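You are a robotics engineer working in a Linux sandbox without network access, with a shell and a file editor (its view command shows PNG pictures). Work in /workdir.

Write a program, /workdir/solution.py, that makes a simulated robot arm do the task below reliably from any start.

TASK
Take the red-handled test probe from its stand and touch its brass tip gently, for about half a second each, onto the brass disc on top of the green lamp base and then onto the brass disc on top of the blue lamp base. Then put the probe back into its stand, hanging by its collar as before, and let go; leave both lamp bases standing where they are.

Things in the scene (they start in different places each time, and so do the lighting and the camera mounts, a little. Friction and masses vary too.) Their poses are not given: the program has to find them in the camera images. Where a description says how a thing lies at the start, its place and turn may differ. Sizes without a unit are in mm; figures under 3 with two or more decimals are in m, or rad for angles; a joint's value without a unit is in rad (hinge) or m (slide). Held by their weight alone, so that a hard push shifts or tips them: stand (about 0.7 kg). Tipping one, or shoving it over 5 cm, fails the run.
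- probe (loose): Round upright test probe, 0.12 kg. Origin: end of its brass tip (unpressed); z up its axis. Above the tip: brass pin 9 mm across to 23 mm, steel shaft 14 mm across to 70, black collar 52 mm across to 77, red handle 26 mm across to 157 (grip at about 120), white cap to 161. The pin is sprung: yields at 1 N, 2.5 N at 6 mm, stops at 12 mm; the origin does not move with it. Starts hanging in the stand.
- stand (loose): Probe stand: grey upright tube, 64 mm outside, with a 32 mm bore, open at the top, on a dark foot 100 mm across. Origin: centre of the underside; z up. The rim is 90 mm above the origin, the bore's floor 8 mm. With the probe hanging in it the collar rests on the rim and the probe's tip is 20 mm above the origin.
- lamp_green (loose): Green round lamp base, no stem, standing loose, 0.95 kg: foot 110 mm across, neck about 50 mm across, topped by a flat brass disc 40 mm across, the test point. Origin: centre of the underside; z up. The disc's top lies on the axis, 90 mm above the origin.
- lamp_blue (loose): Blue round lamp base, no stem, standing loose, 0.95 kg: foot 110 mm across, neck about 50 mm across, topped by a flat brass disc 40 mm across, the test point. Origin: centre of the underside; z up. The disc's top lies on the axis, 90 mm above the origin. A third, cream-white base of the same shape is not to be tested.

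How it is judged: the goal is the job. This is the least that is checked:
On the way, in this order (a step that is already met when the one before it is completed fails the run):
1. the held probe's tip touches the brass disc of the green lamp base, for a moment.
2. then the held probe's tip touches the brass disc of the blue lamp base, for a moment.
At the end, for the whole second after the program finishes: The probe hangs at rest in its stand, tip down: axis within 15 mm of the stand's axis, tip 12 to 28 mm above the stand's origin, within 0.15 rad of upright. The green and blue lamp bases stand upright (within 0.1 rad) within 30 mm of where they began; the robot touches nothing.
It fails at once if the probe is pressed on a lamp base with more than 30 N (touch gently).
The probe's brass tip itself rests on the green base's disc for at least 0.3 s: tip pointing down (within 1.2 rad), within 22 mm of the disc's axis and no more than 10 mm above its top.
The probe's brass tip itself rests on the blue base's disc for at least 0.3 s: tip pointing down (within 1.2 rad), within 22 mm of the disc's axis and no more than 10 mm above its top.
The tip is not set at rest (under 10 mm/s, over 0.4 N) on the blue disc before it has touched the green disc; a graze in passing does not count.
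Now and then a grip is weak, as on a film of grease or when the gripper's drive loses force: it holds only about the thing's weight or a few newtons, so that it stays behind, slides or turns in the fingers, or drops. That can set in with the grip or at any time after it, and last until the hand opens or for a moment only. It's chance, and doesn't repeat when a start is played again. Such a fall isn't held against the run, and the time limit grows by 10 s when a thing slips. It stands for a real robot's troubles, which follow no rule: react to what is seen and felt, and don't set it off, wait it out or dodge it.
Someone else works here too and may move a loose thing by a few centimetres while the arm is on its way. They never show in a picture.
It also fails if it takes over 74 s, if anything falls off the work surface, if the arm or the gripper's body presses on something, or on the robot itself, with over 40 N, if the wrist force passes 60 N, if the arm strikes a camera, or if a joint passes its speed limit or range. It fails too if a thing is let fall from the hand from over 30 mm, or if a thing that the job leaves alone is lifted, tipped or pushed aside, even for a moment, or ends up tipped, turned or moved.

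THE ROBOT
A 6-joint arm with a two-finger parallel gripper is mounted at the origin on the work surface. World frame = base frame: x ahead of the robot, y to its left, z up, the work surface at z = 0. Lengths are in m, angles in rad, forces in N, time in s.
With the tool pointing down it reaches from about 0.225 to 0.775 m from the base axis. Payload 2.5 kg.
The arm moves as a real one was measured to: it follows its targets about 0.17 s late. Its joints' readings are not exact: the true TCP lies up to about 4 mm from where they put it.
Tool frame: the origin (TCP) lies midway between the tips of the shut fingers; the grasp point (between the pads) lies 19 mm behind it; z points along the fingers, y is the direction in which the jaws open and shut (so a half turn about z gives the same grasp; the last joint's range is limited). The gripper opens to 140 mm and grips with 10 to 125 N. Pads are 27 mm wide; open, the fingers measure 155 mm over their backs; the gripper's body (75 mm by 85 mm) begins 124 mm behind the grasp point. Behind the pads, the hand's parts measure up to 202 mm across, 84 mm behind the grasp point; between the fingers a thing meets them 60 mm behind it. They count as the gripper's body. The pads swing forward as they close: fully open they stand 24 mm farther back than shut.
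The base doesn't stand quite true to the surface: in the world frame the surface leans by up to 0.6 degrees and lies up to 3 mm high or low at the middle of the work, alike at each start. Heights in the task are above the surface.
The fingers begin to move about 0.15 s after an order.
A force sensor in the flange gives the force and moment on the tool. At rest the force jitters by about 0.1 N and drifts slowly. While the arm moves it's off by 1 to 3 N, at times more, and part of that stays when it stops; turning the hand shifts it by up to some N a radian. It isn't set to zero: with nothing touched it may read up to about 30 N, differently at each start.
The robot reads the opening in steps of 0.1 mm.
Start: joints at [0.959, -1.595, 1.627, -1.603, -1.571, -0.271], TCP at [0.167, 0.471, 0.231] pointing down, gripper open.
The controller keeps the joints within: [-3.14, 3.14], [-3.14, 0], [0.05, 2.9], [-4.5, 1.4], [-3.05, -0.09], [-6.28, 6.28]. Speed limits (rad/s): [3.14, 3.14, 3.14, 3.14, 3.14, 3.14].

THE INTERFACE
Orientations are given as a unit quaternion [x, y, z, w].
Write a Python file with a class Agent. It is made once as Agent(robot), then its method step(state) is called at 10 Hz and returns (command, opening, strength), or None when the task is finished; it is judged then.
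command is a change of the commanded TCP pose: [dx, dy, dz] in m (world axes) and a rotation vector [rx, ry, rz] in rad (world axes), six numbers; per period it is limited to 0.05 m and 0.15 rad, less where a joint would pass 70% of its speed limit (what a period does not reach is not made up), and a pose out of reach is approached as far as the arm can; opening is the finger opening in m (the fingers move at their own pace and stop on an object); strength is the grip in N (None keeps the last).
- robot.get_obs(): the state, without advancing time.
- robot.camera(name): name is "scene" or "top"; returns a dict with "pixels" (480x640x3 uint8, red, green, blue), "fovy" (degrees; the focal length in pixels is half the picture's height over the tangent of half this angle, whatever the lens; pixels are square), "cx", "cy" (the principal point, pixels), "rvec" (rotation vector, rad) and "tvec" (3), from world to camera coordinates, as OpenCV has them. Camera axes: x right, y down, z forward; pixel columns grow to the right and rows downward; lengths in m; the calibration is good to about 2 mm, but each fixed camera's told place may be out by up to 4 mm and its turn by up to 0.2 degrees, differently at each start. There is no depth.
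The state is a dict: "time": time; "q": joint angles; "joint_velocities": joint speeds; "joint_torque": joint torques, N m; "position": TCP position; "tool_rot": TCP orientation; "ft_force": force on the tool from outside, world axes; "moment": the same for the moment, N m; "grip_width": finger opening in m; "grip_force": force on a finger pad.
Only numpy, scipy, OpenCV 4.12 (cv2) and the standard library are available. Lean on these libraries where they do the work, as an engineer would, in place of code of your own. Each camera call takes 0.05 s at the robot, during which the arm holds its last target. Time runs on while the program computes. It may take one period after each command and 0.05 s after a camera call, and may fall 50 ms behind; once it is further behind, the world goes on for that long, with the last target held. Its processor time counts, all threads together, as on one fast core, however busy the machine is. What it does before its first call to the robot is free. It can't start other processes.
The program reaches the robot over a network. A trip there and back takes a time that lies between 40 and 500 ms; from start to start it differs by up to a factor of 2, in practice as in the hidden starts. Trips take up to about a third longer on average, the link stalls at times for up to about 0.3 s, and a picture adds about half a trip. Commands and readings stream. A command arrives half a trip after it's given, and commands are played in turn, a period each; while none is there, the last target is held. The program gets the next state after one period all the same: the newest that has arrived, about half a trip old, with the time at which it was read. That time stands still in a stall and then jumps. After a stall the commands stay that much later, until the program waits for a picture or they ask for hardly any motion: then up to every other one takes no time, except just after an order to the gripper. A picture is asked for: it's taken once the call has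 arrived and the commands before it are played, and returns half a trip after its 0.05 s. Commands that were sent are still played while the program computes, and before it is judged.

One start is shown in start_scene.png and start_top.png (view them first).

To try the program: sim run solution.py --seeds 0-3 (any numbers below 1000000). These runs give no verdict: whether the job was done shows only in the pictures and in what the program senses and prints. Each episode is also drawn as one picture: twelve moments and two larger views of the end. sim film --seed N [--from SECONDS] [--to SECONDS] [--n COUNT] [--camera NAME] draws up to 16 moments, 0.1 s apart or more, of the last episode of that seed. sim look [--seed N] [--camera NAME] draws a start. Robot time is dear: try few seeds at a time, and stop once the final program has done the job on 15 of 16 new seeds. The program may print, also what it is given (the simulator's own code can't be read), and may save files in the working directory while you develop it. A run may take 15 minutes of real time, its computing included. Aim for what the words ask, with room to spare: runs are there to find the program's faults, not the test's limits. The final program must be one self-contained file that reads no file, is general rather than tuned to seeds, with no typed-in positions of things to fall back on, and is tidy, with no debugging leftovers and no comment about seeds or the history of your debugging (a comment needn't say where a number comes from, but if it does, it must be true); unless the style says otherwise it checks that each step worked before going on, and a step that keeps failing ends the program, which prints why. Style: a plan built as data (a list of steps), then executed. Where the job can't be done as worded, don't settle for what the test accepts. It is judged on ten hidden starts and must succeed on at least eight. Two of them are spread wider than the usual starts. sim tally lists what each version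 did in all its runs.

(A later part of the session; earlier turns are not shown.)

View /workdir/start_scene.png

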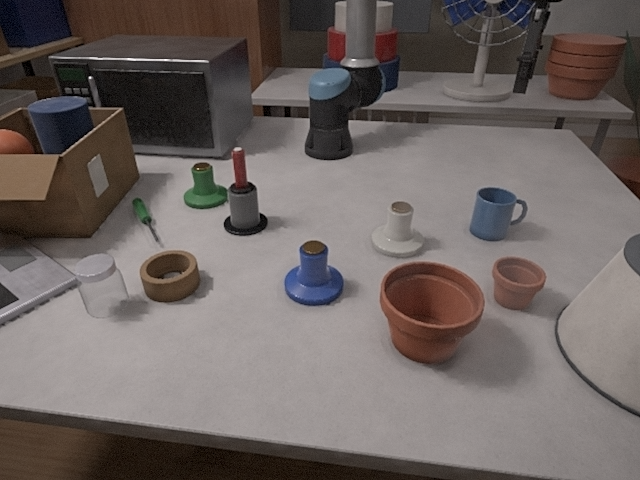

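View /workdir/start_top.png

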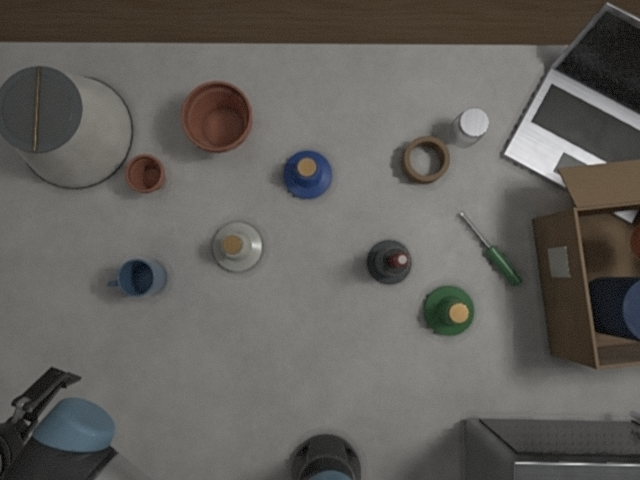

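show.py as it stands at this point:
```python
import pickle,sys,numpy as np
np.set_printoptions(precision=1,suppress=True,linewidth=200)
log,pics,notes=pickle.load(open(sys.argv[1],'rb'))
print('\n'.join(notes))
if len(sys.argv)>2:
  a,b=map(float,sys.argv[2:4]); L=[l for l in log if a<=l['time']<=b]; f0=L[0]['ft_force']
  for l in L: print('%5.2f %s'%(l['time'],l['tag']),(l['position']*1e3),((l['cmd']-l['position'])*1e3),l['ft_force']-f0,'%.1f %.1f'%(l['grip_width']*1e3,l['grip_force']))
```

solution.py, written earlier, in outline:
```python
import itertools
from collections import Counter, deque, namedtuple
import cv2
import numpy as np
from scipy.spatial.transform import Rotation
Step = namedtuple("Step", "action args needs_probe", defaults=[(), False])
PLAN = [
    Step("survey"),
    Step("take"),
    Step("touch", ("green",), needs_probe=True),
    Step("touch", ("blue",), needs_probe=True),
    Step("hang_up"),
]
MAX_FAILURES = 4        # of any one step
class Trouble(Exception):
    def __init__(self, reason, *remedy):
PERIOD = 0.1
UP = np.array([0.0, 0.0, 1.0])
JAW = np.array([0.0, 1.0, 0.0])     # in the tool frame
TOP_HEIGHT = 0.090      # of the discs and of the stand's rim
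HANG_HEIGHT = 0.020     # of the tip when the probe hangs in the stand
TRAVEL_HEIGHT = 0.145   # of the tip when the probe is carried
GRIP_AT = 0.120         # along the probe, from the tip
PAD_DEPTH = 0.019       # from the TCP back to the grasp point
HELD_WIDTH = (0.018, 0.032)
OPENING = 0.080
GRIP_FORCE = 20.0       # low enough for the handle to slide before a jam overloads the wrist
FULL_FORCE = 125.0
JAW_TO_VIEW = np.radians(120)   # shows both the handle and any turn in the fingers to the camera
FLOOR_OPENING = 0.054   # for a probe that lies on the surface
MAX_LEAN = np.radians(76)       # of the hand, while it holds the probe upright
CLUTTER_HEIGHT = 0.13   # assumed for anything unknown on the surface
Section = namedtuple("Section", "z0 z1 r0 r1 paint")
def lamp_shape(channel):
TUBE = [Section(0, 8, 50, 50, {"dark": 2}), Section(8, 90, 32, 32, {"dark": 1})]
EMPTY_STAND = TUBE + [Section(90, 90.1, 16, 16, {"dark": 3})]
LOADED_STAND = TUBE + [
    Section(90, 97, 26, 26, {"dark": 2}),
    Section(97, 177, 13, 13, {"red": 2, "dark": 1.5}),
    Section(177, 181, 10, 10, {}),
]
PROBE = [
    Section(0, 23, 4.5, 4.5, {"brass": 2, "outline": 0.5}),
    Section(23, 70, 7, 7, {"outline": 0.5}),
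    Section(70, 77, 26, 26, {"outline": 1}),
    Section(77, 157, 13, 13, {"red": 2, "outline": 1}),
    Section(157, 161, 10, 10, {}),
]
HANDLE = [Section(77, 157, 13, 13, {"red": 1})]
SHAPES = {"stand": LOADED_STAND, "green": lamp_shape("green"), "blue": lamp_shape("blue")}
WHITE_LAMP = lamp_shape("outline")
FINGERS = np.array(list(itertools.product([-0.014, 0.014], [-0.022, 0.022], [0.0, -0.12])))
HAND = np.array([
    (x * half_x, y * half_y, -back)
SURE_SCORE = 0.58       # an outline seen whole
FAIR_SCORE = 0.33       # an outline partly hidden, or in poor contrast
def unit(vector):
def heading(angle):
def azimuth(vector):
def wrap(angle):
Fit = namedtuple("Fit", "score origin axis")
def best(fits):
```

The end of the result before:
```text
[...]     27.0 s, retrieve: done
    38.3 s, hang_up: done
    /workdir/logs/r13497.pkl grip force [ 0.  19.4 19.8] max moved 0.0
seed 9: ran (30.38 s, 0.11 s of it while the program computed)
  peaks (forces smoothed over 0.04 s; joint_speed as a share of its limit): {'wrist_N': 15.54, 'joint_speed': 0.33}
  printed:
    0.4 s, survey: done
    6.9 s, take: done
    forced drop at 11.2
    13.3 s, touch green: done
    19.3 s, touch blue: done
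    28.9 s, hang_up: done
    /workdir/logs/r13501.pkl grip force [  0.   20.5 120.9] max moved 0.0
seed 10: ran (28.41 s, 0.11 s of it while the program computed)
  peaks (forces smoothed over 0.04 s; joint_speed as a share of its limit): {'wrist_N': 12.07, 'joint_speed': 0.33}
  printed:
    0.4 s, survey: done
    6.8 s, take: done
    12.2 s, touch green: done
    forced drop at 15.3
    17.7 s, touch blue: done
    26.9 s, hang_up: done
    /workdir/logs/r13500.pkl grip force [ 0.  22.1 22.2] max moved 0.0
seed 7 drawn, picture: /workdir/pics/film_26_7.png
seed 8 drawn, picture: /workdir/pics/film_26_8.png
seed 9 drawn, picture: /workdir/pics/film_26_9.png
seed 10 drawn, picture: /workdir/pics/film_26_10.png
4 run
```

```bash
cd /workdir; python3 show.py logs/r13497.pkl 22.5 28.5; python3 show.py logs/r13500.pkl 15 17.5
```

View /workdir/pics/film_26_8.png

```text
2.5 track stand 0.0 sc 0.74
2.5 in stand 0.74
3.8 track stand 0.0 sc 0.74
6.1 grip tip [  0.    4.2 101.6] tilt -0 sc [0.64 0.59 0.59]
7.9 track green 0.0 sc 0.65
7.9 grip tip [ 0.   5.7 99.5] tilt -0 sc [0.7  0.65 0.62]
8.9 track green 0.0 sc 0.64
8.9 grip tip [-0.   6.  99.2] tilt 0 sc [0.72 0.65 0.64]
11.3 track green 0.0 sc 0.65
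13.1 track blue 0.0 sc 0.72
13.1 grip tip [ -0.    5.9 101.1] tilt 0 sc [0.62 0.6  0.57]
14.2 track blue 0.0 sc 0.71
14.2 grip tip [ -0.    5.7 100.8] tilt 0 sc [0.58 0.57 0.51]
16.4 track blue 0.0 sc 0.72
17.8 in stand 0.03
19.9 fallen sc 0.68 org [430. -57.  38.] yaw 76 pitch -9 grasp [455.  44.  12.] lean 40 overlap 0
30.7 track stand 0.0 sc 0.76
30.7 grip tip [-100.7   -4.3   42.6] tilt 59 sc [0.65 0.58 0.47]
31.8 track stand 0.0 sc 0.76
31.8 grip tip [-99.8  -4.   42.5] tilt 59 sc [0.61 0.52 0.44]
36.6 track stand 0.0 sc 0.71
38.3 track stand 0.0 sc 0.72
38.3 in stand 0.72
22.59  [455.3  43.6  35. ] [ -0.   -0.  -11.4] [0. 0. 0.] 54.0 0.0
22.68  [455.2  43.6  28.1] [ 0.1  0.  -4.4] [-1.1  0.3  0.3] 54.0 0.0
22.78  [455.2  43.6  25. ] [ 0.1  0.  -1.4] [-1.  -0.7  0.5] 54.0 0.0
22.88  [455.3  43.6  24.1] [ 0.   0.  -0.4] [-1.  -0.3  1.4] 54.0 0.0
22.99  [455.3  43.6  23.8] [ 0.   0.  -0.1] [-0.8 -0.3  1.4] 54.0 0.0
23.08  [455.3  43.6  23.7] [ 0.  -0.  -0.9] [-1.2 -0.4  1.9] 54.0 0.0
23.19  [455.3  43.6  23.7] [ 0.  -0.  -1.7] [-0.9 -0.4  1.8] 54.0 0.0
23.28  [455.3  43.6  23.6] [-0.  -0.  -2.4] [-0.7 -0.4  1.9] 54.0 0.0
23.39  [455.3  43.6  23. ] [-0.  -0.  -2.5] [-0.9 -0.3  1.4] 54.0 0.0
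23.48  [455.3  43.6  22.4] [-0.  -0.  -2.5] [-0.6 -0.6  1.3] 54.0 0.0
23.58  [455.3  43.6  21.6] [-0.   0.  -2.5] [-1.3 -0.7  1.4] 54.0 0.0
23.68  [455.3  43.6  20.9] [ 0.  -0.  -2.5] [-0.9 -0.4  1.3] 54.0 0.0
23.79  [455.3  43.6  20.1] [-0.  -0.  -2.5] [-0.7  0.3  1.3] 54.0 0.0
23.89  [455.3  43.6  19.4] [-0.  -0.  -2.5] [-1.2 -0.5  1.1] 54.0 0.0
23.98  [455.3  43.6  18.8] [-0.  -0.  -2.5] [-0.9 -0.7  1.2] 54.0 0.0
24.08  [455.3  43.6  18. ] [-0.  -0.  -2.5] [-0.8 -0.7  1.3] 54.0 0.0
24.18  [455.3  43.6  17.3] [ 0.  -0.  -2.5] [-0.6 -0.7  1. ] 54.0 0.0
24.29  [455.3  43.6  16.5] [-0.  -0.  -2.5] [-0.3 -0.2  1.1] 54.0 0.0
24.38  [455.3  43.6  15.9] [-0.  -0.  -2.5] [-1.1 -0.3  0.6] 54.0 0.0
24.48  [455.3  43.6  15.1] [-0.  -0.  -2.5] [-0.5 -0.3  1.4] 54.0 0.0
24.59  [455.3  43.6  14.3] [-0.   0.  -2.5] [-0.6 -0.5  1.1] 54.0 0.0
24.68  [455.3  43.6  13.7] [-0.  -0.  -2.5] [-0.1 -0.5  0.8] 54.0 0.0
24.78  [455.3  43.6  13. ] [-0.  -0.  -2.5] [-0.7 -0.6  0.8] 54.0 0.0
24.88  [455.3  43.6  12.3] [ 0.  -0.  -2.5] [-0.1 -0.5  1.4] 54.0 0.0
24.98  [455.3  43.6  11.5] [-0.  -0.  -2.5] [0.1 0.2 1.3] 54.0 0.0
25.07  [455.3  43.6  10.9] [ 0.  -0.  -2.5] [-0.3  0.3  1. ] 54.0 0.0
25.19  [455.3  43.6  10.1] [-0.   0.  -2.5] [-0.2  0.1  1.4] 54.0 0.0
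25.27  [455.3  43.6   9.5] [ 0.  -0.  -2.5] [0.4 0.1 1.5] 54.0 0.0
25.38  [455.3  43.6   8.7] [ 0. -0. -2.] [ 0.2 -0.4  1.3] 54.0 0.0
25.49  [455.3  43.6   7.9] [-0.  -0.  -1.2] [-0.6  0.2  0.9] 54.0 0.0
25.58  [455.3  43.6   7.3] [ 0.  -0.  -0.6] [-0.7 -0.2  1.1] 54.0 0.0
25.68  [455.3  43.6   7. ] [-0.   0.  -0.3] [-0.5 -0.5  2.8] 54.0 0.9
25.79  [455.4  43.6   6.9] [-0.1  0.  -0.2] [-1.9  0.1  3.8] 54.0 1.5
25.88  [455.4  43.6   6.9] [-0.1  0.  -0.2] [-1.8 -0.   4.1] 54.0 1.6
25.99  [455.8  43.4   7.3] [-0.5  0.2 -0.7] [-1.7  1.7 18.3] 40.3 8.3
26.06  [456.2  43.2   7.9] [-0.9  0.4 -1.2] [-2.5  2.6 21.5] 25.0 21.9
26.06  [456.2  43.2   7.9] [-0.9  0.4 -1.2] [-2.5  2.6 21.5] 25.0 21.9
26.28  [456.2  43.2   8. ] [-0.9  0.4 -1.3] [-1.7  0.7 18.8] 25.0 21.7
26.38 H [456.2  43.2   8. ] [-0.9  0.4  2.8] [-1.9  0.7 19. ] 25.0 21.7
26.48 H [456.2  43.2   8. ] [-0.9  0.4 14.3] [-2.   0.7 18.9] 25.0 21.7
26.59 H [456.   43.3   8.3] [-0.7  0.3 31.5] [-0.5 -1.3  7.3] 25.0 19.8
26.68 H [455.2  43.6  10.4] [ 0.1  0.  11.8] [-0.7 -0.1 -1.2] 24.9 19.4
26.78 H [455.1  43.6  18.8] [ 0.2 -0.  -8. ] [-1.   0.9 -1.9] 24.9 19.4
26.88 H [455.8  43.8  29. ] [ -0.5  -0.1 -22.4] [-0.7  0.1  3. ] 24.9 19.4
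26.98 H [455.7  43.8  25.3] [ -0.4  -0.1 -14.5] [-1.3  0.3  1.2] 24.9 19.4
27.09 H [455.3  43.7  15.7] [-0.  -0.1  6.6] [-0.3 -1.3 -0.4] 24.9 19.4
27.19 H [455.1  43.6  10.5] [ 0.2 -0.  29.3] [-0.5  0.2 -1.2] 24.9 19.4
27.28 H [455.   43.6  11.3] [ 0.3  0.  50.6] [-0.2  0.2 -1.7] 24.9 19.4
27.38 H [455.   43.6  19.1] [ 0.3  0.  68.4] [-0.4 -0.6 -2.2] 24.9 19.4
27.49 H [455.3  43.7  34.7] [ 0.  -0.  80.4] [-0.2  0.8 -0.9] 24.9 19.4
27.57 H [455.5  43.7  50.9] [-0.2 -0.1 92.4] [-0.9 -0.8 -1.7] 24.9 19.4
27.69 H [455.8  43.8  78.1] [-0.5 -0.2 92.7] [-0.4  0.6 -1.1] 24.9 19.4
27.79 H [456.   43.9 104.3] [-0.7 -0.2 92.1] [ 0.1  1.4 -1.2] 24.9 19.4
27.88 H [456.1  43.9 129.5] [-0.8 -0.3 89.1] [-1.6 -0.  -0.1] 24.9 19.4
27.99 H [456.2  43.9 159.1] [-0.9 -0.3 77. ] [-1.3 -0.3 -0.8] 24.9 19.4
28.09 H [456.2  43.9 185. ] [-0.9 -0.3 62.6] [-0.9 -0.9 -0.8] 24.9 19.4
28.18 H [456.1  43.9 206.3] [-0.8 -0.2 45.4] [-1.2 -0.8  0.3] 24.9 19.4
28.29 H [455.9  43.8 227. ] [-0.3  0.6 24.7] [-1.1  0.  -0.7] 24.9 19.4
28.39 H [455.7  43.8 240.5] [ 0.7  2.9 11.2] [-1.2  0.3 -0.6] 24.9 19.4
28.48 H [455.6  43.8 247.3] [2.1 6.4 4.4] [-0.1 -0.1 -0.4] 24.9 19.4
3.1 track stand 0.0 sc 0.72
3.1 in stand 0.67
4.5 track stand 0.0 sc 0.72
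6.8 grip tip [  0.    3.5 100.8] tilt 0 sc [0.72 0.66 0.65]
8.6 track green 0.0 sc 0.64
8.6 grip tip [  0.    4.6 100.2] tilt 0 sc [0.68 0.59 0.64]
9.8 track green 0.0 sc 0.63
9.8 grip tip [ 0.   4.6 99.7] tilt 0 sc [0.53 0.5  0.52]
12.2 track green 0.0 sc 0.65
14.1 track blue 0.0 sc 0.72
14.1 grip tip [  0.    1.9 100.8] tilt 0 sc [0.61 0.59 0.59]
15.3 track blue 0.0 sc 0.70
15.3 grip tip [  0.    1.8 100.3] tilt 0 sc [0.54 0.54 0.49]
17.7 track blue 0.0 sc 0.72
19.3 track stand 0.0 sc 0.77
19.3 grip tip [ -0.    3.5 104.6] tilt 0 sc [0.72 0.67 0.65]
20.4 track stand 0.0 sc 0.76
20.4 grip tip [  0.    3.4 104.2] tilt 0 sc [0.69 0.64 0.64]
25.1 track stand 0.0 sc 0.74
26.9 track stand 0.0 sc 0.72
26.9 in stand 0.68
15.03 H [ 402.8 -250.9  205.3] [ 0.5 -0.3 -9.5] [0. 0. 0.] 25.3 22.1
15.12 H [ 403.  -251.   199.3] [ 0.3 -0.2 -3.5] [ 0.1 -0.7  0.4] 25.3 22.1
15.22 H [ 403.2 -251.1  196.8] [ 0.1 -0.1 -1. ] [-0.5  0.   1. ] 25.3 22.1
15.32 H [ 403.2 -251.1  196.1] [ 0.2 -0.2 -0.8] [-0.5 -0.4  1. ] 25.3 22.1
15.62 H [ 403.3 -251.2  195.7] [ 0.1 -0.1 -0.4] [-0.6 -0.2  1.2] 25.3 22.1
15.72 H [ 403.3 -251.2  195.7] [ 0.1 -0.1 -0.3] [-0.7 -0.2  1.4] 25.3 22.1
15.81 H [ 403.3 -251.2  195.5] [ 0.1 -0.  -0.2] [-0.4 -0.5  2. ] 33.1 0.0
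15.93 H [ 403.4 -251.3  195.4] [ 0.  -0.  -1.6] [-0.3 -0.5  2.2] 34.0 0.0
16.02 H [ 403.4 -251.3  195.3] [ 0. -0. -3.] [-0.7 -0.9  2.3] 34.0 0.0
16.12 H [ 403.4 -251.3  195.2] [-0.   0.  -4.4] [-0.7 -0.4  2.5] 23.8 83.8
16.21 H [ 403.4 -251.3  194.4] [-0.   0.  -4.5] [-0.3 -0.6  2.5] 23.0 121.8
16.31 H [ 403.4 -251.3  193.2] [-0.   0.  -4.5] [-0.8  0.1  2.6] 23.0 121.8
16.43 H [ 403.4 -251.3  191.6] [-0.   0.  -4.4] [-0.1 -0.   3.5] 23.0 121.8
16.52 H [ 403.4 -251.3  190.6] [-0.   0.  -3.4] [-0.2 -0.   4. ] 23.0 121.8
16.62 H [ 403.4 -251.3  189.4] [-0.   0.  -2.2] [-0.8 -0.2  4.3] 23.0 121.7
16.73 H [ 403.4 -251.3  188.2] [-0.   0.  -0.9] [-0.4  0.4  4.5] 23.0 121.7
16.82 H [ 403.4 -251.3  187.6] [-0.   0.  -0.4] [-0.7  0.1  4.6] 23.0 121.7
16.93 H [ 403.4 -251.3  187.4] [-0.   0.1  4.1] [-0.4  0.3  5.2] 23.0 121.7
17.21 H [ 403.4 -251.3  187.3] [-0.   0.  14.9] [-0.9  0.5  5.1] 23.0 121.7
17.30 H [ 403.4 -251.3  187.9] [-0.   0.  28.3] [-0.9  0.   4.1] 23.0 121.7
17.40 H [ 403.4 -251.3  191.5] [-0.  -0.  38.8] [ 0.2 -1.3  2.8] 23.0 121.7
17.49 H [ 403.3 -251.2  198.8] [ 0.  -0.1 42.2] [ 0.  -0.4 -1.1] 23.0 121.6
```

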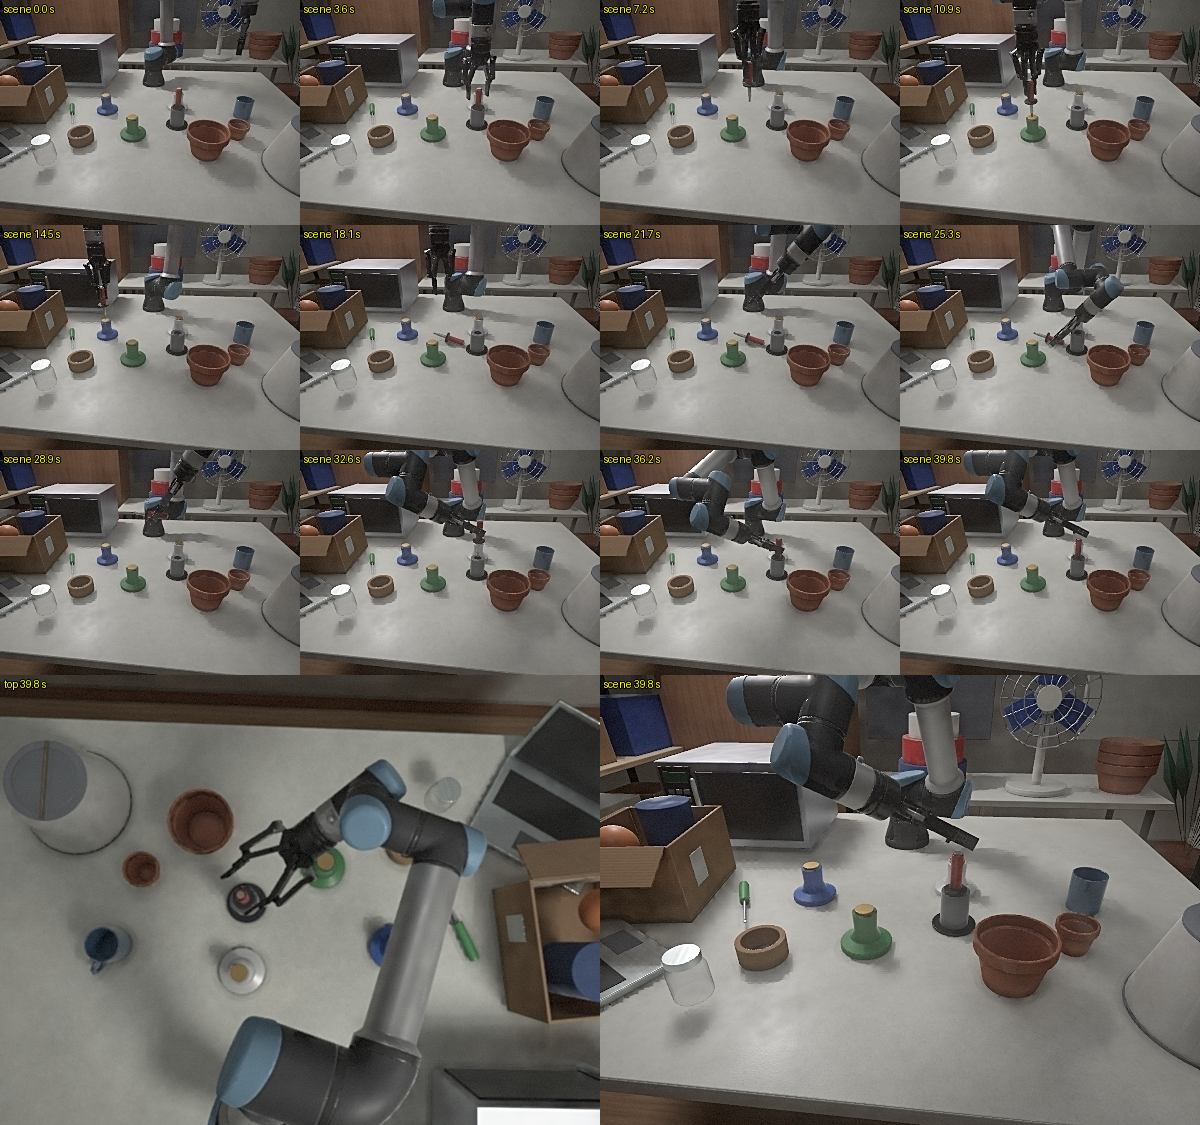

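```bash
cd /workdir; python3 - <<'E'
from solution import *
for r in (.3,.35,.4,.45,.5,.55,.6,.65,.7,.75,.8):
    row=[]
    for yaw in np.radians(np.arange(0,360,30)):
        h=heading(yaw); m=-1
        for lean in np.radians(np.arange(50,-1,-5)):
            f=-np.cos(lean)*UP-np.sin(lean)*h
            p=make_pose([r,0,.012],Rotation.align_vectors([f,np.cross(UP,h)],[UP,JAW])[0])
            if reachable(p) and reachable(raised(p,.24)): m=int(round(np.degrees(lean))); break
        row.append(m)
    print(r,row)
for b in (40,60,76):
  for x,y in ((.37,.21),(.4,-.2),(.5,0),(.72,0),(.55,.36),(.5,-.37),(.76,0),(.33,0)):
    ax=np.array([np.sin(np.radians(b)),0,-np.cos(np.radians(b))]); pl=np.array([x,y,0])
    R=Rotation.align_vectors([UP,-heading(azimuth(pl)+.3)],[ax,JAW])[0]
    print(b,x,y,[ (reachable(p:=make_pose(pl+z*UP,R)),joints_of(p)[:5].round(2).tolist()) for z in (.14,.265)])
E
```

```text
0.3 [50, 50, 50, 50, 5, 0, 0, 0, 5, 50, 50, 50]
0.35 [50, 50, 50, 50, 15, 10, 5, 10, 50, 50, 50, 50]
0.4 [50, 50, 50, 50, 35, 15, 15, 15, 50, 50, 50, 50]
0.45 [50, 50, 50, 50, 50, 25, 20, 25, 50, 50, 50, 50]
0.5 [50, 50, 50, 50, 50, 35, 25, 35, 50, 50, 50, 50]
0.55 [40, 50, 50, 50, 50, 50, 35, 45, 50, 50, 50, 45]
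0.6 [30, 35, 50, 50, 50, 50, 50, 50, 50, 50, 50, 35]
0.65 [20, 25, 45, 50, 50, 50, 50, 50, 50, 50, 40, 20]
0.7 [10, 15, 30, 50, 50, 50, 50, 50, 50, 50, 25, 15]
0.75 [5, 5, 10, 50, 50, 50, 50, 50, 50, 50, 10, 5]
0.8 [-1, -1, -1, 50, 50, 50, 50, 50, 50, -1, -1, -1]
40 0.37 0.21 [(True, [0.72, -1.68, 2.19, -2.16, -2.27]), (True, [0.72, -1.79, 1.94, -1.8, -2.27])]
40 0.4 -0.2 [(True, [-0.27, -1.63, 2.14, -2.17, -2.26]), (True, [-0.27, -1.74, 1.9, -1.82, -2.26])]
40 0.5 0 [(True, [0.17, -1.51, 2.03, -2.2, -2.26]), (True, [0.17, -1.62, 1.8, -1.86, -2.26])]
40 0.72 0 [(True, [0.12, -1.05, 1.42, -2.1, -2.25]), (True, [0.12, -1.12, 1.2, -1.8, -2.25])]
40 0.55 0.36 [(True, [0.71, -1.18, 1.62, -2.15, -2.26]), (True, [0.71, -1.27, 1.41, -1.85, -2.26])]
40 0.5 -0.37 [(True, [-0.5, -1.26, 1.72, -2.18, -2.26]), (True, [-0.5, -1.35, 1.51, -1.87, -2.26])]
40 0.76 0 [(True, [0.11, -0.96, 1.28, -2.05, -2.25]), (True, [0.11, -1.02, 1.05, -1.76, -2.25])]
40 0.33 0 [(True, [0.27, -1.92, 2.35, -2.02, -2.27]), (True, [0.27, -2.01, 2.06, -1.65, -2.27])]
60 0.37 0.21 [(True, [0.91, -1.51, 2.23, -2.13, -2.61]), (True, [0.91, -1.68, 2.03, -1.76, -2.61])]
60 0.4 -0.2 [(True, [-0.09, -1.46, 2.19, -2.17, -2.61]), (True, [-0.09, -1.64, 1.99, -1.8, -2.61])]
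60 0.5 0 [(True, [0.33, -1.36, 2.08, -2.24, -2.62]), (True, [0.33, -1.53, 1.91, -1.89, -2.62])]
60 0.72 0 [(True, [0.23, -0.95, 1.5, -2.25, -2.61]), (True, [0.23, -1.07, 1.35, -1.98, -2.61])]
60 0.55 0.36 [(True, [0.83, -1.07, 1.69, -2.28, -2.62]), (True, [0.83, -1.2, 1.54, -1.99, -2.62])]
60 0.5 -0.37 [(True, [-0.37, -1.13, 1.79, -2.29, -2.62]), (True, [-0.37, -1.28, 1.64, -1.99, -2.62])]
60 0.76 0 [(True, [0.22, -0.87, 1.37, -2.22, -2.61]), (True, [0.22, -0.98, 1.22, -1.95, -2.61])]
60 0.33 0 [(True, [0.5, -1.7, 2.36, -1.9, -2.58]), (True, [0.5, -1.87, 2.13, -1.5, -2.58])]
76 0.37 0.21 [(True, [0.99, -1.34, 2.19, -1.81, -2.84]), (True, [0.99, -1.55, 2.04, -1.44, -2.84])]
76 0.4 -0.2 [(True, [-0.01, -1.3, 2.16, -1.88, -2.85]), (True, [-0.01, -1.52, 2.01, -1.52, -2.85])]
76 0.5 0 [(True, [0.41, -1.21, 2.08, -2.03, -2.88]), (True, [0.41, -1.42, 1.94, -1.69, -2.88])]
76 0.72 0 [(True, [0.28, -0.82, 1.54, -2.36, -2.9]), (True, [0.28, -0.98, 1.45, -2.11, -2.9])]
76 0.55 0.36 [(True, [0.89, -0.93, 1.72, -2.32, -2.9]), (True, [0.89, -1.11, 1.63, -2.05, -2.9])]
76 0.5 -0.37 [(True, [-0.31, -1.0, 1.81, -2.28, -2.9]), (True, [-0.31, -1.18, 1.71, -1.99, -2.9])]
76 0.76 0 [(True, [0.27, -0.74, 1.4, -2.37, -2.89]), (True, [0.27, -0.9, 1.32, -2.13, -2.89])]
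76 0.33 0 [(True, [0.6, -1.48, 2.3, -1.53, -2.76]), (True, [0.6, -1.69, 2.12, -1.13, -2.76])]
```

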